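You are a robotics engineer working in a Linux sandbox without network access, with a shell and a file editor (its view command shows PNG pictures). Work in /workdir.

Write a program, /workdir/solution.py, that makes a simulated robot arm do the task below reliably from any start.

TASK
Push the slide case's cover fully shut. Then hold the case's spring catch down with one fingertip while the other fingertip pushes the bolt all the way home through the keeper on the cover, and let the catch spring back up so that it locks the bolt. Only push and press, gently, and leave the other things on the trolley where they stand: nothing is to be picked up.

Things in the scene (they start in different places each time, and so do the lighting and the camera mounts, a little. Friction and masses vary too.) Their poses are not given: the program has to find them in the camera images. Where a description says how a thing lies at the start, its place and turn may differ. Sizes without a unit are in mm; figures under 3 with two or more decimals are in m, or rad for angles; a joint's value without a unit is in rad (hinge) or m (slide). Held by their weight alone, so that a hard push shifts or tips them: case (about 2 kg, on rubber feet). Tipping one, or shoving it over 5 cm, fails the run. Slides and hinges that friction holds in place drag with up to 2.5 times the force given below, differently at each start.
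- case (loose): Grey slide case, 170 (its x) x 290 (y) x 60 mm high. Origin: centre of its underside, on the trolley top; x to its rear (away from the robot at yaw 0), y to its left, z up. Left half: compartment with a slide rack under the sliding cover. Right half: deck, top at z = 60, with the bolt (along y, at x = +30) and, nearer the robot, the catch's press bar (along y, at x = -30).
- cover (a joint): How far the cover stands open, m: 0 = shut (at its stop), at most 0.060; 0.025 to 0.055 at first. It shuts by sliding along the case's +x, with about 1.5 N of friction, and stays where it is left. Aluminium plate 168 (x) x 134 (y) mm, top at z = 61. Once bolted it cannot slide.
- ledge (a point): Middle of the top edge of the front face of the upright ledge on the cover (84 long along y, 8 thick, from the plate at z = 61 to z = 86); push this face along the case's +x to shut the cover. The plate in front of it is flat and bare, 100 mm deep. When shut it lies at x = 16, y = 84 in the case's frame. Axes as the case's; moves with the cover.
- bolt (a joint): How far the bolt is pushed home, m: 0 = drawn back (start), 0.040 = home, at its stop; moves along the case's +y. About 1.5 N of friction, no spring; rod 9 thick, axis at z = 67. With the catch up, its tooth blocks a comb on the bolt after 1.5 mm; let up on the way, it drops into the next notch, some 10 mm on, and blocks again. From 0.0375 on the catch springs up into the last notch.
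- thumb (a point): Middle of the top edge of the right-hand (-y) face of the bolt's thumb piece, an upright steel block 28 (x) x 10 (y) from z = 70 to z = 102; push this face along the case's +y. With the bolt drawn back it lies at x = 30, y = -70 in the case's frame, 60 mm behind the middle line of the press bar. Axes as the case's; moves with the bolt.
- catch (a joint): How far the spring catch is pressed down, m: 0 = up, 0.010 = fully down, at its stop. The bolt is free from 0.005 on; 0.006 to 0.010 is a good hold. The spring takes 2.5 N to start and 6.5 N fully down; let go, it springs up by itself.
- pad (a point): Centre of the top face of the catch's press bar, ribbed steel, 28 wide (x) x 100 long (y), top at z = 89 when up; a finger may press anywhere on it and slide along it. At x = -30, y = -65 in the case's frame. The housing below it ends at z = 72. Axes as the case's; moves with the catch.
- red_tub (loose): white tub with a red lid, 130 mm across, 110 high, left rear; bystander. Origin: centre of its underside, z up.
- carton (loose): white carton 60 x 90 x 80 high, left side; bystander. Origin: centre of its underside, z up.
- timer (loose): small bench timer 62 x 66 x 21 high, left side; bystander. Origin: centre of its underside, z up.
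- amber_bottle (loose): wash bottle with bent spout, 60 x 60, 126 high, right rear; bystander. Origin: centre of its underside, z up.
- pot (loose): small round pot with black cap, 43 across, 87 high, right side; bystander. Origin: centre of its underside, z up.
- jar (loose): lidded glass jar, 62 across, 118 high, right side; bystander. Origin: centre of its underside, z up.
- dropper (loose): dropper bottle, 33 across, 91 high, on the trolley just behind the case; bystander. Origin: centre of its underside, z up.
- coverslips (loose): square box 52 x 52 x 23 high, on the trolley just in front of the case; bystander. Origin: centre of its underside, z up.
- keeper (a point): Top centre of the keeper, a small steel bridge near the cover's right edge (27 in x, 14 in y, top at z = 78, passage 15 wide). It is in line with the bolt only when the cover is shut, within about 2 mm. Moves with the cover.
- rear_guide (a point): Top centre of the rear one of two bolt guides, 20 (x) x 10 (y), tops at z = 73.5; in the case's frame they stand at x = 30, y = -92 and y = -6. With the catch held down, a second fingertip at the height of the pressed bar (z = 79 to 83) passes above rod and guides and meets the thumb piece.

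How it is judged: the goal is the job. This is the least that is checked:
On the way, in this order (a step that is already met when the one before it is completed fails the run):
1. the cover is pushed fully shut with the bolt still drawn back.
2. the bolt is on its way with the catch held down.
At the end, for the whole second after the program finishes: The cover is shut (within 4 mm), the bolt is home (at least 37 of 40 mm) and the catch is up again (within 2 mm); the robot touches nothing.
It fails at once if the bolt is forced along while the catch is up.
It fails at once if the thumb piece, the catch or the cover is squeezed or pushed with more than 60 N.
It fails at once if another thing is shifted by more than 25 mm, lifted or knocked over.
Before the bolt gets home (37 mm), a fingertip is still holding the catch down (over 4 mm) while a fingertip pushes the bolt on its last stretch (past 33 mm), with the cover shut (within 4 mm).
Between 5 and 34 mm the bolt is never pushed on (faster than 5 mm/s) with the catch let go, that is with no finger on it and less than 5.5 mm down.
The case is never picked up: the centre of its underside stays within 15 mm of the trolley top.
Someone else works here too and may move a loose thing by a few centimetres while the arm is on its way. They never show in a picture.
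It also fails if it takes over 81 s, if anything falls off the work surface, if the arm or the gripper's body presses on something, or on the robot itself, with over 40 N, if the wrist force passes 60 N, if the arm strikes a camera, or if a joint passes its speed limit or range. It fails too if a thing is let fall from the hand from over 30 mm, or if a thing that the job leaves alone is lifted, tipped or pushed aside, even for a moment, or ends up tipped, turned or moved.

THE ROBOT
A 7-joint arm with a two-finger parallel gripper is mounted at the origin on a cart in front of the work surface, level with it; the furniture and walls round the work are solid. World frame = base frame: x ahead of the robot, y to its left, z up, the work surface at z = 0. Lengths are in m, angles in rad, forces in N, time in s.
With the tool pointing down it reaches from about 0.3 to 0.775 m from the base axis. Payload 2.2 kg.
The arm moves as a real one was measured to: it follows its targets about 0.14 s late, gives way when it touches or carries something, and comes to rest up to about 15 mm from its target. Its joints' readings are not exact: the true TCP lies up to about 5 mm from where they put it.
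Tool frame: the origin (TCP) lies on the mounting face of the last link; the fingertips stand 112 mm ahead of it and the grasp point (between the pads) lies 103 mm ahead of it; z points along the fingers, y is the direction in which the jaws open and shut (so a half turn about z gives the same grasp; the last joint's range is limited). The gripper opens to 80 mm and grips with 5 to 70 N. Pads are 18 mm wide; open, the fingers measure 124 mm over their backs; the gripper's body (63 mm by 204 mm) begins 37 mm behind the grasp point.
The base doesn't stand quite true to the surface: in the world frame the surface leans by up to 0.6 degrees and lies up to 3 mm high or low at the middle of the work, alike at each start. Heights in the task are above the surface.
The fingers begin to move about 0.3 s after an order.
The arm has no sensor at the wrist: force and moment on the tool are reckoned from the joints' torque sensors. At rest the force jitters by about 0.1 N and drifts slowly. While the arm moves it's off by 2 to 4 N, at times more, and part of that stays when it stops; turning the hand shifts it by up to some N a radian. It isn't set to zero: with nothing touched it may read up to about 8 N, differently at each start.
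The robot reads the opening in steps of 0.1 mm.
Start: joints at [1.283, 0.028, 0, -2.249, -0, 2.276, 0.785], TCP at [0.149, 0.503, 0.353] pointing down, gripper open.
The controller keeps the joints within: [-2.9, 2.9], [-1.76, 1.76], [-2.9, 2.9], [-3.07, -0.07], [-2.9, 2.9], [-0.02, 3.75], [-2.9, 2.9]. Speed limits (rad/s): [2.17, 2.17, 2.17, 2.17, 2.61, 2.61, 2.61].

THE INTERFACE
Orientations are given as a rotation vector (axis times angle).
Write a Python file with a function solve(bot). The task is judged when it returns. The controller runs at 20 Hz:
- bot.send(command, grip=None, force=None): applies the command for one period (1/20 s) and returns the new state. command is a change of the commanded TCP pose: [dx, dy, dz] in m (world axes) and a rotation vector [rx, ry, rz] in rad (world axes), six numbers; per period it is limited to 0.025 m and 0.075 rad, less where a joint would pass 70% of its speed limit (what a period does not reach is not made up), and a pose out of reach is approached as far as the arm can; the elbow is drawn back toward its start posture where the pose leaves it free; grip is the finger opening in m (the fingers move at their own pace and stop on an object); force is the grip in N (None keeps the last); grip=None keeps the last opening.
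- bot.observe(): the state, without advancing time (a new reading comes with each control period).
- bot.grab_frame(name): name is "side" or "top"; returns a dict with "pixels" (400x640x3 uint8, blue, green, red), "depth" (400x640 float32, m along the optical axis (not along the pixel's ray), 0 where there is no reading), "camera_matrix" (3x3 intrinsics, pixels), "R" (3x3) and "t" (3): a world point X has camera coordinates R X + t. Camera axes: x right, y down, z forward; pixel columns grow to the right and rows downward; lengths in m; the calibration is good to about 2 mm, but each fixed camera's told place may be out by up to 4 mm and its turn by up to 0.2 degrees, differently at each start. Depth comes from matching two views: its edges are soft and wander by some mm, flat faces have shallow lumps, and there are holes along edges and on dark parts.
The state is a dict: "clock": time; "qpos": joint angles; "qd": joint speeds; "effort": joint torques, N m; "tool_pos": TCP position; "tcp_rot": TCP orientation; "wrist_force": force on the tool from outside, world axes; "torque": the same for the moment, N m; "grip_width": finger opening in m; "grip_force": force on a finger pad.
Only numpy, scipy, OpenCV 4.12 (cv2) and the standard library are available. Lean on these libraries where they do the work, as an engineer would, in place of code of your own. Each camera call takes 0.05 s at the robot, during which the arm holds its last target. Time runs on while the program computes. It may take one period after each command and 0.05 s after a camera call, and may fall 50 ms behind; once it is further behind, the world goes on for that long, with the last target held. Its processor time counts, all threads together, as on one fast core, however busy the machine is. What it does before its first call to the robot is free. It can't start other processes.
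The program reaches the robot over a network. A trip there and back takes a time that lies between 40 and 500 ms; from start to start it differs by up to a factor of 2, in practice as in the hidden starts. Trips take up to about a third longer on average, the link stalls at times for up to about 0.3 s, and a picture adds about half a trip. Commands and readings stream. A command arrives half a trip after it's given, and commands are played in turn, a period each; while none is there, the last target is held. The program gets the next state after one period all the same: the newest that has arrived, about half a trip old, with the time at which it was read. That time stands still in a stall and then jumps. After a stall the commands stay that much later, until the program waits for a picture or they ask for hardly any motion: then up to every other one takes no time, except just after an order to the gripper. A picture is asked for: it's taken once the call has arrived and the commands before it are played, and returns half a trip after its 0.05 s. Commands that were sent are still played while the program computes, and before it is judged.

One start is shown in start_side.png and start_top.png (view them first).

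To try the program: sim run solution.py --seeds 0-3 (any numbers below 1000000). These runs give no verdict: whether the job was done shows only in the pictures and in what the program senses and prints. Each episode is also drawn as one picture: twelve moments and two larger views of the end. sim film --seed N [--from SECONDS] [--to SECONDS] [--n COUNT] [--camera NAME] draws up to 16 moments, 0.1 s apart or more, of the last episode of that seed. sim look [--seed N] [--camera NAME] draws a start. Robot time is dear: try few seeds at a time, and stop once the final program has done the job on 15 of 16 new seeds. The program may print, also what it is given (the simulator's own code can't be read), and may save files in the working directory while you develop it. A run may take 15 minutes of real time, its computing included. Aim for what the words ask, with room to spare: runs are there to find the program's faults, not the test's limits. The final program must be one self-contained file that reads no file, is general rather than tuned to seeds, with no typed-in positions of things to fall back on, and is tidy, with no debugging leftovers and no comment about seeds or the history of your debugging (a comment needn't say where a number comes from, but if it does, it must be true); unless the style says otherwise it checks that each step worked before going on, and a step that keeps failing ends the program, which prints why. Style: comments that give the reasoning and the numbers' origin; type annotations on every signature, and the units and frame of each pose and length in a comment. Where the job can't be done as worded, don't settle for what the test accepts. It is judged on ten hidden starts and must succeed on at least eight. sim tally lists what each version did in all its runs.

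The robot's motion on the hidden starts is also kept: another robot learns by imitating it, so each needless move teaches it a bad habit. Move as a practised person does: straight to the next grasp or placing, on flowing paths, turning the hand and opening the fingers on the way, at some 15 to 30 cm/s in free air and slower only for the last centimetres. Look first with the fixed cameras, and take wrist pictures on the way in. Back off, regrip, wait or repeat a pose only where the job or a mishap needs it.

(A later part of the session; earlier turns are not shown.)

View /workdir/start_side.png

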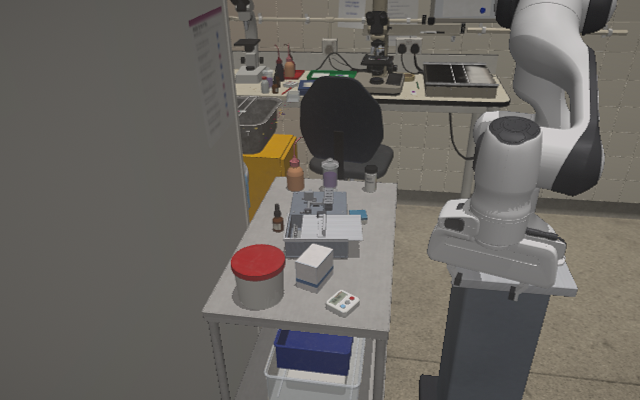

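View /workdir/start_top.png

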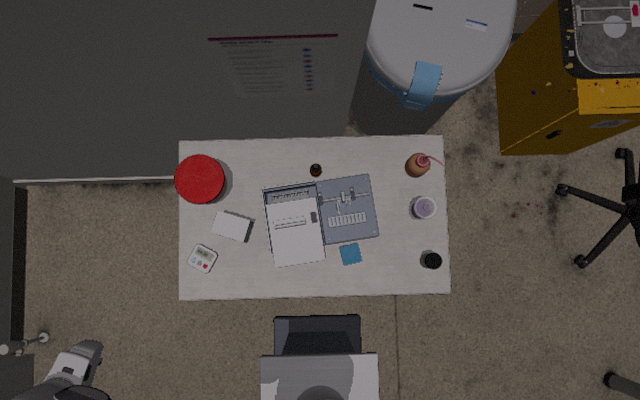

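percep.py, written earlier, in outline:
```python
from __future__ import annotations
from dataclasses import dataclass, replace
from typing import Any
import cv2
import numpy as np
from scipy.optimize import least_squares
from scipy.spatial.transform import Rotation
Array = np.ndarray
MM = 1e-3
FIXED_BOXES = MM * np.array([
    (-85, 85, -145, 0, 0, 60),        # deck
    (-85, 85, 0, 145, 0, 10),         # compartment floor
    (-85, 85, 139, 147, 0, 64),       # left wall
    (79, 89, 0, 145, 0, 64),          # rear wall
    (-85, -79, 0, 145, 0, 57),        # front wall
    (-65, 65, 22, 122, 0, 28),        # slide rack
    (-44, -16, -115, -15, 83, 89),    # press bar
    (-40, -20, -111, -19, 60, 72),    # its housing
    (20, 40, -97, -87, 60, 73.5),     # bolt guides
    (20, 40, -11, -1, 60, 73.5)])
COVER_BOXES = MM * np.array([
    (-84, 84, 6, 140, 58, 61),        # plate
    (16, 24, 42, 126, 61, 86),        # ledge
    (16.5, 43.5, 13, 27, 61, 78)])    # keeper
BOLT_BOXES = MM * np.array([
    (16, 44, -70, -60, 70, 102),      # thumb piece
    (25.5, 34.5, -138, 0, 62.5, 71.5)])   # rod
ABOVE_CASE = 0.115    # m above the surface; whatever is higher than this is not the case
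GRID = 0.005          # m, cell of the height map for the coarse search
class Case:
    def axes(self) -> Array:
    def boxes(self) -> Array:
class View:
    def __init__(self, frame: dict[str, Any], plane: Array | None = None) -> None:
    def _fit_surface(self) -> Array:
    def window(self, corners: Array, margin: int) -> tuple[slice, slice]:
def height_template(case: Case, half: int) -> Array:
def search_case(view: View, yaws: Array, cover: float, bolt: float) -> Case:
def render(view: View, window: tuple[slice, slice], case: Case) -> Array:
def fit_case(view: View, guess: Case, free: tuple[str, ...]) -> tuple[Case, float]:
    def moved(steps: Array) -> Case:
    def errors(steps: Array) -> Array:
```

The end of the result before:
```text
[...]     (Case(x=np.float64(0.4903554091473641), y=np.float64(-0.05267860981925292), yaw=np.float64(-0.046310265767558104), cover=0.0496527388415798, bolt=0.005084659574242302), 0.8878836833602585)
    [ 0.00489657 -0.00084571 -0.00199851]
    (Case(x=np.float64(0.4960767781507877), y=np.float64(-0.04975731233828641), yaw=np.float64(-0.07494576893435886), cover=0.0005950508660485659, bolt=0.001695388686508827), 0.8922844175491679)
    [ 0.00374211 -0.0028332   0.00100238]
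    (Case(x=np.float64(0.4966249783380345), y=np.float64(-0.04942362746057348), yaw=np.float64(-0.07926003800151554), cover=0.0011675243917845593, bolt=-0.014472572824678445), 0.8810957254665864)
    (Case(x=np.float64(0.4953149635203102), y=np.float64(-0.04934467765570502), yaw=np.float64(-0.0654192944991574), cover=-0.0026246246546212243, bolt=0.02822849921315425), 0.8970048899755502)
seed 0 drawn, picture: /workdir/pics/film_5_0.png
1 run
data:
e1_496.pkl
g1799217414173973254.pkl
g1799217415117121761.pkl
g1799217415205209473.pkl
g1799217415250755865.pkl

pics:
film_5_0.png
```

View /workdir/pics/film_5_0.png

```bash
cd /workdir; cat > pl.py <<'E'
import pickle,sys,numpy as np,cv2
from percep import *
import percep
class U(pickle.Unpickler):
    def find_class(s,m,n): return Case if n=="Case" else super().find_class(m,n)
c,log,frames=U(open(sys.argv[1],"rb")).load()
A=c.axes();np.set_printoptions(precision=1,suppress=True,linewidth=200)
for i,(tag,q,r,s) in enumerate(log):
    if i%3: continue
    L=lambda p:(p-(c.x,c.y,.112))@A*1e3
    print(i,tag,"%.2f"%s["clock"],L(q),L(s["tool_pos"]),"e",(q-s["tool_pos"])@A*1e3,"F",s["wrist_force"]@A,"rot",np.degrees((Rotation.from_rotvec(s["tcp_rot"])*Rotation.from_rotvec(r).inv()).as_rotvec())@A,"%.1f %.1f"%(s["grip_width"]*1e3,s["grip_force"]))
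cv2.imwrite("a.png",np.vstack([np.hstack([cv2.resize(f[k]["pixels"][130:290,240:400],None,fx=3,fy=3,interpolation=cv2.INTER_CUBIC) for f in frames]) for k in (0,1)]))
E
python3 pl.py data/e1_496.pkl
```

View /workdir/a.png

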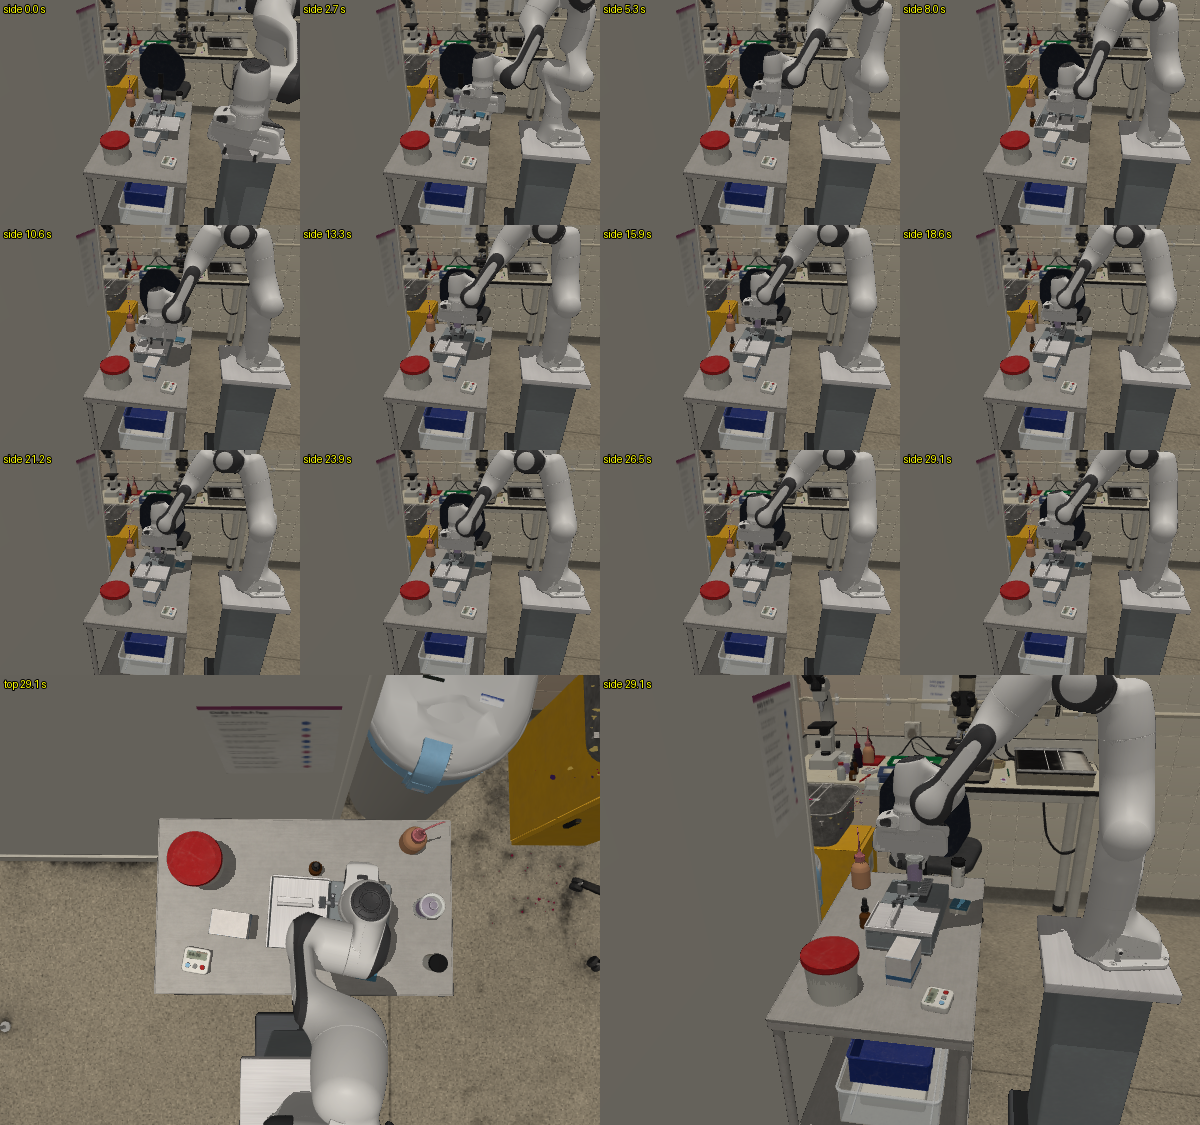

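```text
0 fly 0.57 [-371.8  540.7  241.1] [-371.8  540.7  241.1] e [ 0. -0. -0.] F [ 1.3  0.9 -1.9] rot [ 0. -0. -0.] 80.5 0.0
3 fly 0.72 [-371.   539.5  240.8] [-371.8  540.7  241.1] e [ 0.7 -1.2 -0.3] F [ 1.4  1.2 -1.8] rot [ 0. -0. -0.] 80.5 0.0
6 fly 0.87 [-368.1  534.7  239.6] [-371.8  540.7  241. ] e [ 3.7 -6.  -1.4] F [ 1.4  1.1 -1.9] rot [-0.   0.  -0.2] 80.5 0.0
9 fly 1.02 [-361.9  524.5  237.1] [-371.4  539.9  240. ] e [  9.4 -15.3  -2.8] F [ 1.5  1.5 -1.7] rot [-0.1  0.  -0.6] 75.8 0.0
12 fly 1.17 [-352.   508.1  233.1] [-367.9  536.3  236.2] e [ 15.9 -28.3  -3.1] F [ 0.5  2.1 -1.6] rot [-0.6  0.1 -1.2] 61.5 0.0
15 fly 1.32 [-338.1  485.1  227.5] [-359.1  528.3  230. ] e [ 21.1 -43.2  -2.5] F [-0.4  2.8 -1.8] rot [-1.1  0.3 -1.6] 50.9 0.0
18 fly 1.47 [-320.4  455.9  220.4] [-345.6  512.6  223.6] e [ 25.3 -56.8  -3.2] F [ 0.6  2.8 -2.1] rot [-1.3  0.4 -2. ] 50.1 0.0
21 fly 1.62 [-299.4  421.3  212. ] [-328.4  488.8  217.5] e [ 29.  -67.5  -5.5] F [ 1.   2.4 -2.3] rot [-1.4  0.6 -2.4] 50.0 0.0
24 fly 1.77 [-275.9  382.4  202.6] [-307.8  457.7  210.6] e [ 31.9 -75.2  -8.1] F [ 0.6  3.1 -3.8] rot [-1.3  0.9 -2.8] 50.0 0.0
27 fly 1.92 [-250.7  340.8  192.5] [-284.   420.5  202.4] e [ 33.3 -79.6 -10. ] F [ 0.9  2.8 -2.7] rot [-1.3  1.  -3. ] 50.0 0.0
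30 fly 2.07 [-224.8  298.1  182.1] [-258.5  378.7  193.1] e [ 33.6 -80.6 -11. ] F [-0.6  1.7 -3.7] rot [-1.3  1.  -3.2] 50.0 0.0
33 fly 2.22 [-199.3  256.   171.8] [-232.3  334.2  183.3] e [ 33.1 -78.2 -11.5] F [-1.7  2.2 -3.2] rot [-1.2  1.  -3.2] 50.0 0.0
36 fly 2.37 [-175.1  216.   162.1] [-206.9  289.   173.5] e [ 31.8 -73.  -11.4] F [-0.4  1.2 -3.9] rot [-1.1  1.  -3.2] 50.0 0.0
39 fly 2.52 [-153.2  179.9  153.3] [-183.2  245.3  164.4] e [ 30.  -65.4 -11.1] F [ 0.5  1.7 -2.7] rot [-0.8  1.  -3. ] 50.0 0.0
42 fly 2.67 [-134.4  148.7  145.7] [-163.2  204.5  159. ] e [ 28.8 -55.8 -13.2] F [-0.3  2.5 -2.7] rot [-0.1  0.9 -2.8] 50.0 0.0
45 fly 2.82 [-119.1  123.6  139.6] [-146.4  168.7  155. ] e [ 27.2 -45.  -15.3] F [ 0.   1.7 -1.3] rot [ 0.7  0.7 -2.4] 50.0 0.0
48 fly 2.97 [-107.9  105.   135.1] [-134.   138.6  148.2] e [ 26.2 -33.6 -13.1] F [ 0.   2.4 -1.9] rot [ 0.8  0.3 -1.8] 50.0 0.0
51 fly 3.12 [-100.5   92.8  132.1] [-123.1  115.9  142. ] e [ 22.6 -23.1  -9.9] F [ 0.1  1.7 -3. ] rot [ 0.5  0.1 -1.1] 50.0 0.0
54 fly 3.27 [-96.6  86.3 130.6] [-113.   100.5  137.5] e [ 16.4 -14.2  -6.9] F [-0.5  1.9 -1.2] rot [ 0.3  0.2 -0.7] 50.0 0.0
57 fly 3.42 [-95.3  84.2 130. ] [-105.4   89.7  134.1] e [10.2 -5.6 -4. ] F [-1.2  1.6 -2.6] rot [ 0.1  0.2 -0.5] 50.0 0.0
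60 hold 3.57 [-95.2  84.  130. ] [-101.4   84.5  132.1] e [ 6.3 -0.5 -2.1] F [-2.   2.5 -2.1] rot [-0.1  0.3 -0.3] 50.0 0.0
63 hold 3.72 [-95.2  84.  130. ] [-100.2   84.   131.5] e [ 5.1  0.  -1.5] F [-1.7  2.4 -3. ] rot [-0.3  0.3 -0.2] 50.0 0.0
66 hold 3.87 [-95.2  84.  130. ] [-100.2   84.7  131.6] e [ 5.1 -0.7 -1.6] F [-1.8  1.8 -2.8] rot [-0.3  0.3 -0.2] 50.0 0.0
69 hold 4.02 [-95.2  84.  130. ] [-100.2   84.9  131.8] e [ 5.  -0.9 -1.8] F [-2.   2.2 -2.7] rot [-0.3  0.2 -0.1] 50.0 0.0
72 hold 4.17 [-95.2  84.  130. ] [-100.1   84.7  132. ] e [ 4.9 -0.7 -2. ] F [-1.8  2.3 -2.8] rot [-0.3  0.2 -0.1] 50.0 0.0
75 hold 4.32 [-95.2  84.  130. ] [-100.1   84.6  132.1] e [ 4.9 -0.6 -2.1] F [-1.5  2.4 -3. ] rot [-0.3  0.2 -0.1] 50.0 0.0
78 hold 4.47 [-95.2  84.  130. ] [-100.1   84.6  132. ] e [ 4.9 -0.6 -2. ] F [-1.5  2.2 -3.1] rot [-0.3  0.2 -0.1] 50.0 0.0
81 down 5.07 [-95.1  84.  129.5] [-100.1   84.4  131.9] e [ 5.  -0.4 -2.3] F [-1.6  2.1 -3. ] rot [-0.4  0.2 -0.1] 50.0 0.0
84 down 5.22 [-94.6  83.9 124.2] [-100.1   84.5  131.9] e [ 5.5 -0.6 -7.7] F [-1.7  1.8 -2.5] rot [-0.4  0.2 -0.1] 50.0 0.0
87 down 5.37 [-93.6  83.8 112.2] [-99.9  84.7 131. ] e [  6.3  -0.9 -18.7] F [-1.5  2.1 -2.2] rot [-0.3  0.2 -0.2] 50.0 0.0
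90 down 5.52 [-92.2  83.6  96.8] [-99.2  84.5 126. ] e [  7.   -0.9 -29.2] F [-0.7  0.8 -1.7] rot [-0.1  0.  -0.2] 50.0 0.0
93 down 5.67 [-91.   83.5  83.1] [-98.7  84.2 114.4] e [  7.7  -0.7 -31.2] F [ 0.5  1.2 -1.2] rot [ 0.1 -0.1 -0.2] 50.0 0.0
96 down 5.82 [-90.4  83.4  75.5] [-98.8  84.   98.5] e [  8.5  -0.6 -23. ] F [-1.   2.5 -2.2] rot [ 0.  -0.  -0.2] 50.0 0.0
99 down 5.97 [-90.2  83.4  74. ] [-97.8  84.   84.2] e [  7.6  -0.6 -10.1] F [-0.2  0.7 -1.8] rot [-0.2  0.2 -0.1] 50.0 0.0
102 hold 6.12 [-90.2  83.4  74. ] [-96.   84.1  75.8] e [ 5.8 -0.7 -1.8] F [-0.6  2.6 -3.4] rot [-0.5  0.4 -0.1] 50.0 0.0
105 hold 6.27 [-90.2  83.4  74. ] [-94.6  84.   73.9] e [ 4.4 -0.7  0.1] F [-0.1  1.8 -3.2] rot [-0.5  0.5 -0.1] 50.0 0.0
108 hold 6.42 [-90.2  83.4  74. ] [-93.9  83.9  74.2] e [ 3.7 -0.5 -0.2] F [-0.1  2.1 -2.8] rot [-0.5  0.4 -0.2] 50.0 0.0
111 push 6.57 [-88.1  83.4  74. ] [-93.8  83.9  74.2] e [ 5.7 -0.5 -0.2] F [-0.2  2.  -2.7] rot [-0.4  0.5 -0.2] 50.0 0.0
114 push 6.72 [-85.   83.4  74. ] [-93.5  83.9  74.3] e [ 8.6 -0.5 -0.3] F [-0.5  2.4 -2.9] rot [-0.3  0.4 -0.2] 50.0 0.0
117 push 6.87 [-81.8  83.4  74. ] [-91.7  83.9  75.4] e [ 9.9 -0.5 -1.4] F [-1.5  2.9 -3.5] rot [-0.2  0.2 -0.3] 50.0 0.0
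120 push 7.02 [-78.7  83.4  74. ] [-89.1  83.8  76.6] e [10.4 -0.4 -2.6] F [-1.6  2.1 -3.3] rot [-0.1 -0.  -0.4] 50.0 0.0
123 push 7.17 [-75.5  83.4  74. ] [-86.2  83.7  77. ] e [10.7 -0.4 -3. ] F [-1.6  2.4 -2.1] rot [-0.  -0.2 -0.4] 50.0 0.0
126 push 7.32 [-72.3  83.4  74. ] [-83.1  83.8  76.7] e [10.8 -0.4 -2.7] F [-0.8  1.6 -3. ] rot [-0.  -0.3 -0.5] 50.0 0.0
129 push 7.47 [-69.2  83.4  74. ] [-80.1  83.8  76.3] e [10.9 -0.4 -2.3] F [-2.8  0.8 -1. ] rot [ 0.  -0.4 -0.6] 50.0 1.6
132 push 7.62 [-66.   83.4  74. ] [-79.3  83.8  76.2] e [13.2 -0.4 -2.2] F [-3.1  1.5 -1.2] rot [ 0.1 -0.3 -0.6] 50.0 1.6
135 push 7.77 [-62.9  83.4  74. ] [-78.1  83.7  76.3] e [15.2 -0.3 -2.3] F [-2.9  1.9 -1.8] rot [ 0.1 -0.2 -0.6] 50.0 1.6
138 push 7.92 [-59.7  83.4  74. ] [-75.5  83.7  76.3] e [15.8 -0.4 -2.3] F [-2.8  2.3 -1.4] rot [ 0.1 -0.2 -0.7] 50.0 1.7
141 push 8.07 [-56.6  83.4  74. ] [-72.2  83.8  76.3] e [15.7 -0.4 -2.3] F [-3.3  1.8 -0.8] rot [ 0.2 -0.2 -0.7] 50.0 1.7
144 push 8.22 [-53.4  83.4  74. ] [-69.   83.8  76.3] e [15.5 -0.4 -2.3] F [-3.8  1.7 -0.4] rot [ 0.2 -0.2 -0.8] 50.0 1.7
147 push 8.37 [-50.3  83.4  74. ] [-65.7  83.8  76.3] e [15.5 -0.4 -2.3] F [-4.2  0.8  0. ] rot [ 0.2 -0.2 -0.8] 50.0 1.7
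150 push 8.52 [-47.1  83.4  74. ] [-62.6  83.8  76.3] e [15.5 -0.5 -2.3] F [-4.2  1.  -0.1] rot [ 0.3 -0.2 -0.9] 50.0 1.7
153 push 8.67 [-43.9  83.4  74. ] [-59.4  83.8  76.3] e [15.5 -0.5 -2.3] F [-4.8  1.2 -0.5] rot [ 0.3 -0.2 -0.9] 50.0 1.7
156 push 8.82 [-40.8  83.4  74. ] [-56.3  83.9  76.3] e [15.5 -0.5 -2.3] F [-4.6  1.8 -0.7] rot [ 0.3 -0.2 -1. ] 50.0 1.7
159 push 8.97 [-37.6  83.4  74. ] [-53.1  83.9  76.3] e [15.5 -0.5 -2.3] F [-4.8  0.8 -0.3] rot [ 0.4 -0.2 -1. ] 50.0 1.7
162 push 9.12 [-34.5  83.4  74. ] [-50.   83.9  76.3] e [15.5 -0.5 -2.3] F [-5.3  0.3 -0.6] rot [ 0.4 -0.1 -1. ] 50.0 1.7
165 push 9.27 [-31.3  83.4  74. ] [-46.8  83.9  76.3] e [15.5 -0.5 -2.3] F [-5.   1.1  0.7] rot [ 0.4 -0.1 -1. ] 50.0 1.7
168 push 9.42 [-28.2  83.4  74. ] [-43.6  83.9  76.4] e [15.5 -0.6 -2.4] F [-4.5  1.  -0.6] rot [ 0.4 -0.1 -1. ] 50.0 1.7
171 push 9.57 [-25.   83.4  74. ] [-40.5  84.   76.4] e [15.5 -0.6 -2.4] F [-4.5  0.9 -0.6] rot [ 0.4 -0.1 -1. ] 50.0 1.7
174 push 9.72 [-21.8  83.4  74. ] [-37.3  84.   76.4] e [15.5 -0.6 -2.4] F [-4.6  0.  -0.8] rot [ 0.4 -0.1 -0.9] 50.0 1.7
177 push 9.87 [-18.7  83.4  74. ] [-34.2  84.   76.4] e [15.5 -0.7 -2.4] F [-4.3  0.4 -0.2] rot [ 0.4 -0.1 -0.9] 50.0 1.7
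180 push 10.02 [-15.5  83.4  74. ] [-31.   84.1  76.4] e [15.5 -0.7 -2.4] F [-5.3 -0.3  0.2] rot [ 0.4 -0.1 -0.9] 50.0 1.7
183 push 10.17 [-12.4  83.4  74. ] [-29.3  84.1  76.5] e [16.9 -0.7 -2.5] F [-8.   1.   3.1] rot [ 0.4  0.1 -0.9] 50.0 3.5
186 push 10.32 [-9.2 83.4 74. ] [-28.7  84.1  76.7] e [19.4 -0.7 -2.7] F [-8.7  0.4  2.5] rot [ 0.4  0.4 -0.8] 50.0 3.9
189 push 10.47 [-6.1 83.4 74. ] [-27.6  84.   76.9] e [21.5 -0.6 -2.9] F [-7.8  1.3  1.1] rot [ 0.4  0.6 -0.8] 50.0 3.6
192 hold 10.62 [-6.1 83.4 74. ] [-24.5  84.   76.8] e [18.5 -0.6 -2.8] F [-8.5  1.3  2.3] rot [ 0.4  0.6 -0.8] 50.0 3.7
195 hold 10.77 [-6.1 83.4 74. ] [-21.8  83.9  76.8] e [15.7 -0.5 -2.8] F [-8.5  1.4  2.8] rot [ 0.4  0.5 -0.8] 50.0 3.8
198 hold 10.92 [-6.1 83.4 74. ] [-21.   83.8  76.8] e [14.9 -0.5 -2.8] F [-8.6  1.5  3. ] rot [ 0.4  0.5 -0.8] 50.0 3.8
201 hold 11.07 [-6.1 83.4 74. ] [-21.   83.8  76.8] e [14.9 -0.4 -2.8] F [-8.7  1.5  3.2] rot [ 0.4  0.5 -0.7] 50.0 3.8
204 hold 11.22 [-6.1 83.4 74. ] [-21.   83.8  76.8] e [14.9 -0.4 -2.8] F [-9.2  1.4  3. ] rot [ 0.4  0.6 -0.7] 50.0 3.9
207 hold 11.37 [-6.1 83.4 74. ] [-21.   83.8  76.8] e [14.9 -0.4 -2.8] F [-9.6  1.3  3.5] rot [ 0.4  0.6 -0.6] 50.0 4.0
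210 up 11.52 [-6.1 83.4 74.1] [-21.   83.7  76.8] e [14.9 -0.4 -2.7] F [-9.5  1.4  3.7] rot [ 0.4  0.6 -0.6] 50.0 4.1
213 up 11.67 [-7.2 83.4 77.7] [-21.   83.7  76.8] e [13.8 -0.3  0.9] F [-9.8  1.3  3.8] rot [ 0.4  0.6 -0.6] 50.0 4.1
216 up 11.82 [-10.5  83.4  89.1] [-20.9  83.7  76.8] e [10.3 -0.3 12.2] F [-9.2  1.4  3.2] rot [ 0.4  0.6 -0.5] 50.0 4.0
219 up 11.97 [-15.6  83.4 106. ] [-20.5  83.7  77.1] e [ 4.9 -0.3 28.9] F [-6.7  1.6 -1. ] rot [ 0.4  0.8 -0.5] 50.0 3.0
222 up 12.12 [-20.6  83.4 123. ] [-19.7  83.8  79.3] e [-0.9 -0.5 43.7] F [-3.1  1.6 -5.7] rot [ 0.3  1.2 -0.3] 50.0 1.5
225 up 12.27 [-24.   83.4 134.3] [-17.5  84.3  92.2] e [-6.4 -0.9 42. ] F [-2.1  2.3 -4.2] rot [ 0.4  0.8 -0.2] 50.0 0.0
228 up 12.42 [-25.   83.4 137.9] [-15.7  84.6 114. ] e [-9.3 -1.3 23.9] F [-1.5  1.4 -3.5] rot [ 0.6  0.2 -0.1] 50.0 0.0
231 over 12.57 [-25.   82.9 138. ] [-15.9  84.7 129.9] e [-9.1 -1.8  8.1] F [ 0.5  2.2 -2.2] rot [ 0.7 -0.2 -0. ] 50.0 0.0
234 over 12.72 [-24.   77.  137.5] [-17.5  84.4 134. ] e [-6.5 -7.4  3.5] F [ 0.3  2.3 -2.9] rot [ 0.8 -0.3  0. ] 50.0 0.0
237 over 12.87 [-21.4  61.6 136.2] [-18.8  82.8 132.8] e [ -2.6 -21.2   3.4] F [ 0.6  2.4 -2.2] rot [ 0.7 -0.1 -0.1] 50.0 0.0
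240 over 13.02 [-17.2  36.5 134.1] [-18.5  76.  132.4] e [  1.3 -39.4   1.7] F [ 0.9  2.3 -2.4] rot [ 0.7 -0.  -0.6] 50.0 0.0
243 over 13.17 [-11.9   5.  131.4] [-17.2  59.  132.4] e [  5.3 -54.   -1. ] F [-1.4  3.4 -2. ] rot [ 0.6 -0.  -0.7] 50.0 0.0
246 over 13.32 [ -6.4 -28.2 128.6] [-16.4  30.3 132.5] e [ 10.1 -58.5  -3.8] F [-1.6  2.2 -1.6] rot [ 0.5 -0.1 -0.7] 50.0 0.0
249 over 13.47 [ -1.4 -58.1 126.1] [-15.5  -3.8 132.3] e [ 14.1 -54.3  -6.1] F [-1.8  2.3 -2.5] rot [ 0.3 -0.2 -0.6] 50.0 0.0
252 over 13.62 [  2.3 -80.1 124.3] [-12.  -36.9 130.9] e [ 14.4 -43.2  -6.6] F [-0.3  1.1 -2.9] rot [-0.  -0.3 -0.5] 50.0 0.0
255 over 13.77 [  4.4 -92.2 123.3] [ -7.5 -64.4 128.2] e [ 11.9 -27.8  -4.9] F [ 0.3  1.9 -3.3] rot [-0.3 -0.4 -0.4] 50.0 0.0
258 over 13.92 [  4.9 -95.6 123. ] [ -3.4 -83.1 125. ] e [  8.4 -12.4  -2. ] F [-1.5  1.7 -2.2] rot [-0.5 -0.4 -0.4] 50.0 0.0
261 hold 14.07 [  4.9 -95.6 123. ] [ -0.6 -92.1 122.8] e [ 5.6 -3.5  0.2] F [-1.2  2.5 -2.4] rot [-0.6 -0.4 -0.4] 50.0 0.0
264 hold 14.22 [  4.9 -95.6 123. ] [  0.7 -93.8 122. ] e [ 4.3 -1.8  1. ] F [-1.3  2.7 -2.1] rot [-0.7 -0.4 -0.4] 50.0 0.0
267 hold 14.37 [  4.9 -95.6 123. ] [  0.9 -93.7 122.1] e [ 4.  -2.   0.9] F [-1.5  2.6 -2. ] rot [-0.7 -0.4 -0.4] 50.0 0.0
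270 hold 14.52 [  4.9 -95.6 123. ] [  1.  -93.1 122.1] e [ 3.9 -2.5  0.9] F [-1.4  2.  -2. ] rot [-0.6 -0.4 -0.3] 50.0 0.0
273 hold 14.67 [  4.9 -95.6 123. ] [  1.1 -93.  122. ] e [ 3.9 -2.7  1. ] F [-1.2  1.7 -2.2] rot [-0.6 -0.4 -0.3] 50.0 0.0
276 down 15.26 [  4.8 -95.8 120.7] [  1.  -93.2 121.9] e [ 3.8 -2.6 -1.2] F [-1.3  1.6 -2.2] rot [-0.5 -0.5 -0.3] 50.0 0.0
279 down 15.41 [  4.4 -96.6 112. ] [  1.1 -93.1 121.9] e [ 3.3 -3.5 -9.9] F [-1.3  1.4 -2.2] rot [-0.4 -0.5 -0.3] 50.0 0.0
282 down 15.56 [  4.  -97.5 103.3] [  0.6 -93.3 119.6] e [  3.4  -4.2 -16.3] F [-0.7  0.6 -1.8] rot [-0.4 -0.2 -0.4] 50.0 0.0
285 down 15.71 [  3.9 -97.7 101. ] [ -0.6 -93.9 112.5] e [  4.5  -3.7 -11.5] F [ 1.6  2.6 -1.1] rot [-0.2  0.3 -0.5] 50.0 0.0
288 press 15.86 [  3.9 -97.7  99.5] [ -1.2 -94.6 104.2] e [ 5.1 -3.  -4.7] F [-1.3  2.  -2.1] rot [-0.2  0.5 -0.5] 50.0 0.0
291 press 16.01 [  3.9 -97.7  97.9] [ -1.  -94.9 100.1] e [ 4.8 -2.8 -2.2] F [-0.9  3.  -1.8] rot [-0.2  0.6 -0.5] 50.0 0.0
294 press 16.16 [  3.9 -97.7  96.4] [ -0.6 -94.9  99.2] e [ 4.4 -2.8 -2.8] F [-1.   2.9 -2.1] rot [-0.2  0.6 -0.5] 50.0 0.0
297 press 16.31 [  3.9 -97.7  94.8] [ -0.5 -94.8  98.8] e [ 4.3 -2.8 -4. ] F [-1.2  2.4 -1.6] rot [-0.1  0.6 -0.5] 50.0 0.0
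300 press 16.46 [  3.9 -97.7  93.3] [ -0.5 -94.8  97.7] e [ 4.3 -2.8 -4.4] F [-0.8  2.4 -1.7] rot [-0.1  0.5 -0.5] 50.0 0.0
303 press 16.61 [  3.9 -97.7  91.7] [ -0.6 -94.8  96. ] e [ 4.4 -2.8 -4.3] F [-0.3  2.8 -2.1] rot [-0.1  0.5 -0.5] 50.0 0.0
306 press 16.76 [  3.9 -97.7  90.2] [ -0.6 -94.8  94.3] e [ 4.5 -2.8 -4.1] F [-0.9  2.9 -2.5] rot [-0.   0.5 -0.5] 50.0 0.0
309 press 16.91 [  3.9 -97.7  88.6] [ -0.7 -94.8  92.7] e [ 4.6 -2.9 -4.1] F [-0.   1.9 -2.2] rot [ 0.   0.5 -0.5] 50.0 0.0
312 press 17.06 [  3.9 -97.7  87.1] [ -0.7 -94.8  91.2] e [ 4.6 -2.9 -4.1] F [-0.1  2.  -1.7] rot [ 0.   0.5 -0.6] 50.0 0.0
315 press 17.21 [  3.9 -97.7  85.5] [ -0.7 -94.8  89.7] e [ 4.6 -2.8 -4.2] F [-0.3  2.  -1.9] rot [ 0.1  0.5 -0.6] 50.0 0.0
318 press 17.36 [  3.9 -97.7  84. ] [ -0.7 -94.8  88.2] e [ 4.6 -2.8 -4.2] F [-0.4  1.1 -2. ] rot [ 0.1  0.5 -0.6] 50.0 0.0
321 press 17.51 [  3.9 -97.7  82.4] [ -0.7 -94.8  86.6] e [ 4.6 -2.8 -4.2] F [-0.5 -0.4 -2.5] rot [ 0.1  0.5 -0.6] 50.0 0.0
324 press 17.66 [  3.9 -97.7  80.9] [ -0.7 -94.8  85.1] e [ 4.6 -2.8 -4.3] F [-1.4 -0.1 -3. ] rot [ 0.1  0.5 -0.6] 50.0 0.2
327 press 17.81 [  3.9 -97.7  79.3] [ -0.7 -94.9  84.8] e [ 4.5 -2.7 -5.5] F [-2.3  0.9 -1.1] rot [ 0.1  0.5 -0.6] 50.1 1.1
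330 press 17.96 [  3.9 -97.7  77.8] [ -0.7 -95.   84.7] e [ 4.5 -2.7 -6.9] F [-2.   0.7 -1. ] rot [ 0.2  0.5 -0.6] 50.1 1.1
333 press 18.11 [  3.9 -97.7  76.2] [ -0.7 -95.   83.9] e [ 4.6 -2.6 -7.7] F [-1.7  1.1 -0.1] rot [ 0.2  0.5 -0.6] 50.1 1.3
336 press 18.26 [  3.9 -97.7  74.7] [ -0.8 -95.1  82.8] e [ 4.6 -2.6 -8.1] F [-2.   0.8  0.2] rot [ 0.2  0.4 -0.6] 50.1 1.5
339 press 18.41 [  3.9 -97.7  73.1] [ -0.8 -95.1  81.7] e [ 4.7 -2.6 -8.6] F [-1.6  0.3  0.7] rot [ 0.2  0.4 -0.6] 50.1 1.7
342 press 18.56 [  3.9 -97.7  71.6] [ -0.9 -95.1  80.8] e [ 4.7 -2.5 -9.2] F [-1.7  0.4  1.8] rot [ 0.2  0.4 -0.7] 50.1 1.9
345 press 18.71 [  3.9 -97.7  70. ] [ -0.9 -95.2  79.9] e [ 4.8 -2.5 -9.9] F [-1.9  0.8  2. ] rot [ 0.2  0.4 -0.7] 50.1 2.1
348 hold 18.86 [  3.9 -97.7  70. ] [ -1.  -95.2  78.9] e [ 4.8 -2.5 -8.9] F [-1.8  0.9  2.3] rot [ 0.2  0.3 -0.7] 50.1 2.3
351 hold 19.01 [  3.9 -97.7  70. ] [ -1.  -95.2  78.2] e [ 4.8 -2.5 -8.2] F [-1.5  0.4  2.2] rot [ 0.3  0.3 -0.7] 50.1 2.4
354 hold 19.16 [  3.9 -97.7  70. ] [ -1.  -95.3  78.2] e [ 4.8 -2.4 -8.2] F [-1.3  0.4  2.4] rot [ 0.3  0.3 -0.7] 50.1 2.4
357 hold 19.31 [  3.9 -97.7  70. ] [ -1.  -95.3  78.2] e [ 4.8 -2.4 -8.2] F [-1.3  0.5  2.3] rot [ 0.3  0.3 -0.7] 50.1 2.4
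360 hold 19.46 [  3.9 -97.7  70. ] [ -1.  -95.3  78.2] e [ 4.8 -2.4 -8.2] F [-1.5  0.5  2.5] rot [ 0.3  0.3 -0.7] 50.1 2.4
363 hold 19.61 [  3.9 -97.7  70. ] [ -1.  -95.3  78.2] e [ 4.8 -2.3 -8.2] F [-1.2  0.6  2.3] rot [ 0.3  0.3 -0.7] 50.1 2.4
366 slide 20.27 [  3.9 -96.8  70. ] [ -1.  -95.4  78.2] e [ 4.9 -1.4 -8.2] F [-1.3  0.8  2.5] rot [ 0.4  0.3 -0.7] 50.1 2.4
369 slide 20.42 [  3.9 -94.2  70. ] [ -1.  -95.4  78.2] e [ 4.8  1.2 -8.2] F [-1.3  0.2  2.6] rot [ 0.4  0.3 -0.7] 50.1 2.4
372 slide 20.57 [  3.9 -91.5  70. ] [ -1.  -95.3  78.2] e [ 4.8  3.8 -8.2] F [-1.4 -0.9  2.5] rot [ 0.4  0.3 -0.7] 50.1 2.4
375 slide 20.72 [  3.9 -88.9  70. ] [ -0.9 -95.2  78.2] e [ 4.8  6.3 -8.2] F [-1.5 -1.6  2.5] rot [ 0.3  0.3 -0.7] 50.1 2.4
378 slide 20.87 [  3.9 -86.3  70. ] [ -0.9 -95.   78.2] e [ 4.8  8.7 -8.2] F [-2.  -2.6  2.6] rot [ 0.3  0.3 -0.6] 50.1 2.4
381 slide 21.02 [  3.9 -83.7  70. ] [ -0.8 -94.8  78.2] e [ 4.7 11.2 -8.2] F [-2.4 -3.3  2.7] rot [ 0.2  0.3 -0.4] 50.1 2.4
384 slide 21.17 [  3.9 -81.   70. ] [ -0.6 -94.   78.2] e [ 4.4 13.  -8.2] F [-2.2 -3.3  2.9] rot [ 0.2  0.3 -0.3] 50.1 2.4
387 slide 21.32 [  3.9 -78.4  70. ] [  0.1 -92.   78.3] e [ 3.7 13.6 -8.3] F [-2.7 -2.4  2.7] rot [ 0.3  0.2 -0.1] 50.1 2.4
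390 slide 21.47 [  3.9 -75.8  70. ] [  0.7 -90.1  78.4] e [ 3.2 14.3 -8.4] F [-2.4 -2.5  2.4] rot [0.3 0.1 0.1] 50.1 2.4
393 slide 21.62 [  3.9 -73.2  70. ] [  1.1 -88.5  78.5] e [ 2.7 15.3 -8.5] F [-1.7 -2.8  1.8] rot [0.4 0.1 0.3] 50.1 2.4
396 slide 21.77 [  3.9 -70.5  70. ] [  1.6 -86.8  78.5] e [ 2.3 16.2 -8.5] F [-1.1 -2.1  1.8] rot [0.4 0.1 0.4] 50.1 2.4
399 slide 21.92 [  3.9 -67.9  70. ] [  2.1 -84.6  78.5] e [ 1.7 16.7 -8.5] F [-1.5 -2.9  2.7] rot [0.4 0.  0.4] 50.1 2.4
402 slide 22.07 [  3.9 -65.3  70. ] [  2.8 -82.   78.5] e [ 1.1 16.7 -8.5] F [-1.5 -2.8  2.9] rot [0.4 0.  0.4] 50.1 2.4
405 slide 22.22 [  3.9 -62.7  70. ] [  3.4 -79.4  78.5] e [ 0.5 16.7 -8.5] F [-1.7 -2.7  2.1] rot [0.4 0.  0.4] 50.1 2.4
408 slide 22.37 [  3.9 -60.   70. ] [  3.9 -76.8  78.6] e [-0.1 16.8 -8.5] F [-1.6 -2.2  2.5] rot [0.4 0.  0.4] 50.1 2.4
411 slide 22.52 [  3.9 -57.4  70. ] [  4.2 -75.7  78.5] e [-0.3 18.3 -8.5] F [-2.1 -4.   2.6] rot [0.4 0.  0.3] 50.0 3.1
414 slide 22.67 [  3.9 -54.8  70. ] [  4.2 -75.5  78.5] e [-0.3 20.8 -8.5] F [-2.6 -5.5  2.7] rot [0.3 0.  0.2] 50.0 3.5
417 slide 22.82 [  3.9 -52.2  70. ] [  4.2 -75.2  78.5] e [-0.4 23.1 -8.5] F [-2.7 -5.6  3.1] rot [0.3 0.1 0.1] 50.0 3.9
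420 slide 22.97 [  3.9 -49.5  70. ] [  4.4 -73.8  78.4] e [-0.5 24.2 -8.4] F [-3.  -6.6  4.2] rot [0.3 0.1 0. ] 50.0 4.0
423 slide 23.12 [  3.9 -46.9  70. ] [  4.7 -71.   78.2] e [-0.9 24.1 -8.2] F [-3.2 -7.4  4.7] rot [0.3 0.1 0. ] 50.0 4.0
426 slide 23.27 [  3.9 -44.3  70. ] [  5.1 -68.2  78. ] e [-1.2 23.9 -8. ] F [-4.  -6.5  4.3] rot [0.3 0.1 0. ] 50.0 4.0
429 slide 23.42 [  3.9 -41.7  70. ] [  5.3 -65.7  77.9] e [-1.5 24.1 -7.9] F [-3.5 -6.5  4.5] rot [0.3 0.1 0. ] 50.0 4.0
432 slide 23.57 [  3.9 -39.   70. ] [  5.6 -63.4  77.7] e [-1.7 24.3 -7.7] F [-2.9 -7.   4.4] rot [0.2 0.1 0. ] 50.0 4.1
435 slide 23.72 [  3.9 -36.4  70. ] [  5.8 -61.   77.6] e [-2.  24.5 -7.6] F [-3.5 -7.9  4.7] rot [0.2 0.1 0. ] 50.0 4.1
438 slide 23.87 [  3.9 -33.8  70. ] [  6.1 -58.5  77.4] e [-2.2 24.7 -7.4] F [-3.4 -7.8  4.2] rot [0.2 0.1 0. ] 50.0 4.1
441 slide 24.02 [  3.9 -31.2  70. ] [  6.3 -56.   77.3] e [-2.5 24.9 -7.3] F [-3.  -7.4  3.3] rot [0.2 0.1 0. ] 50.0 4.1
444 slide 24.17 [  3.9 -28.5  70. ] [  6.6 -53.6  77.1] e [-2.7 25.  -7.1] F [-2.4 -7.6  3.8] rot [0.2 0.1 0. ] 50.0 4.1
447 hold 24.32 [  3.9 -27.7  70. ] [  6.8 -51.1  77. ] e [-2.9 23.4 -7. ] F [-2.2 -8.1  4.3] rot [0.2 0.1 0. ] 50.0 4.2
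450 hold 24.47 [  3.9 -27.7  70. ] [  7.  -48.9  76.9] e [-3.2 21.2 -6.9] F [-2.7 -8.3  4.9] rot [0.2 0.1 0. ] 50.0 4.2
453 hold 24.62 [  3.9 -27.7  70. ] [  7.1 -48.1  76.8] e [-3.2 20.5 -6.8] F [-2.8 -7.4  4.9] rot [0.2 0.1 0. ] 50.0 4.1
456 hold 24.77 [  3.9 -27.7  70. ] [  7.1 -48.1  76.8] e [-3.2 20.4 -6.8] F [-2.9 -7.6  4.9] rot [0.2 0.1 0. ] 50.0 4.1
459 hold 24.92 [  3.9 -27.7  70. ] [  7.1 -48.1  76.8] e [-3.2 20.5 -6.8] F [-3.  -7.5  5. ] rot [0.2 0.1 0. ] 50.0 4.1
462 hold 25.07 [  3.9 -27.7  70. ] [  7.1 -48.1  76.8] e [-3.2 20.5 -6.8] F [-2.9 -7.4  5.1] rot [0.2 0.1 0. ] 50.0 4.1
465 hold 25.22 [  3.9 -27.7  70. ] [  7.1 -48.1  76.8] e [-3.2 20.5 -6.8] F [-2.9 -7.5  5. ] rot [0.2 0.1 0. ] 50.0 4.1
468 up 25.37 [  3.9 -27.8  70.7] [  7.1 -48.1  76.8] e [-3.2 20.3 -6.1] F [-3.  -7.5  4.9] rot [0.2 0.1 0. ] 50.0 4.1
471 up 25.52 [  3.9 -28.8  74.7] [  7.1 -48.1  76.8] e [-3.2 19.3 -2.1] F [-2.9 -7.3  4.9] rot [0.2 0.1 0. ] 50.0 4.1
474 up 25.67 [  3.9 -30.9  83.2] [  7.1 -48.1  76.8] e [-3.2 17.2  6.4] F [-2.8 -7.5  4.9] rot [0.2 0.1 0. ] 50.0 4.1
477 up 25.82 [  3.9 -34.   95.7] [  7.2 -48.1  77.2] e [-3.3 14.1 18.5] F [-3.7 -7.   1.5] rot [0.2 0.  0. ] 50.0 3.8
480 up 25.97 [  3.9 -37.7 110.5] [  7.4 -48.1  80.1] e [-3.5 10.5 30.4] F [-2.5 -4.8  0.2] rot [0.2 0.1 0. ] 50.1 3.0
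483 up 26.12 [  3.9 -41.3 125.3] [  7.9 -47.6  88.5] e [-4.   6.3 36.8] F [-0.4 -1.9 -4.9] rot [0.2 0.1 0.1] 50.0 1.5
486 up 26.27 [  3.9 -44.4 137.8] [  8.6 -47.2 101.2] e [-4.8  2.8 36.6] F [-0.9  1.  -4.7] rot [0.3 0.1 0.1] 50.0 0.0
489 up 26.42 [  3.9 -46.5 146.3] [  9.4 -46.2 118.3] e [-5.5 -0.3 28.1] F [-1.6  0.5 -2.8] rot [ 0.3 -0.1  0.3] 50.0 0.0
492 up 26.57 [  3.9 -47.5 150.3] [  9.3 -46.1 132.9] e [-5.4 -1.4 17.4] F [-0.9  1.  -2.7] rot [ 0.3 -0.3  0.3] 50.0 0.0
495 up 26.72 [  3.9 -47.7 151. ] [  9.  -46.  141.3] e [-5.1 -1.7  9.7] F [-0.8  1.1 -3.5] rot [ 0.3 -0.4  0.3] 50.0 0.0
498 hold 26.87 [  3.9 -47.7 151. ] [  8.8 -46.  143.9] e [-4.9 -1.7  7.1] F [-0.5  0.2 -3.4] rot [ 0.3 -0.4  0.3] 50.0 0.0
501 hold 26.92 [  3.9 -47.7 151. ] [  8.8 -46.  143.9] e [-4.9 -1.7  7.1] F [-0.5  0.2 -3.8] rot [ 0.3 -0.4  0.3] 50.0 0.0
504 hold 27.17 [  3.9 -47.7 151. ] [  8.7 -46.  143.9] e [-4.8 -1.7  7.1] F [-0.2  0.4 -3.7] rot [ 0.3 -0.3  0.3] 50.0 0.0
```

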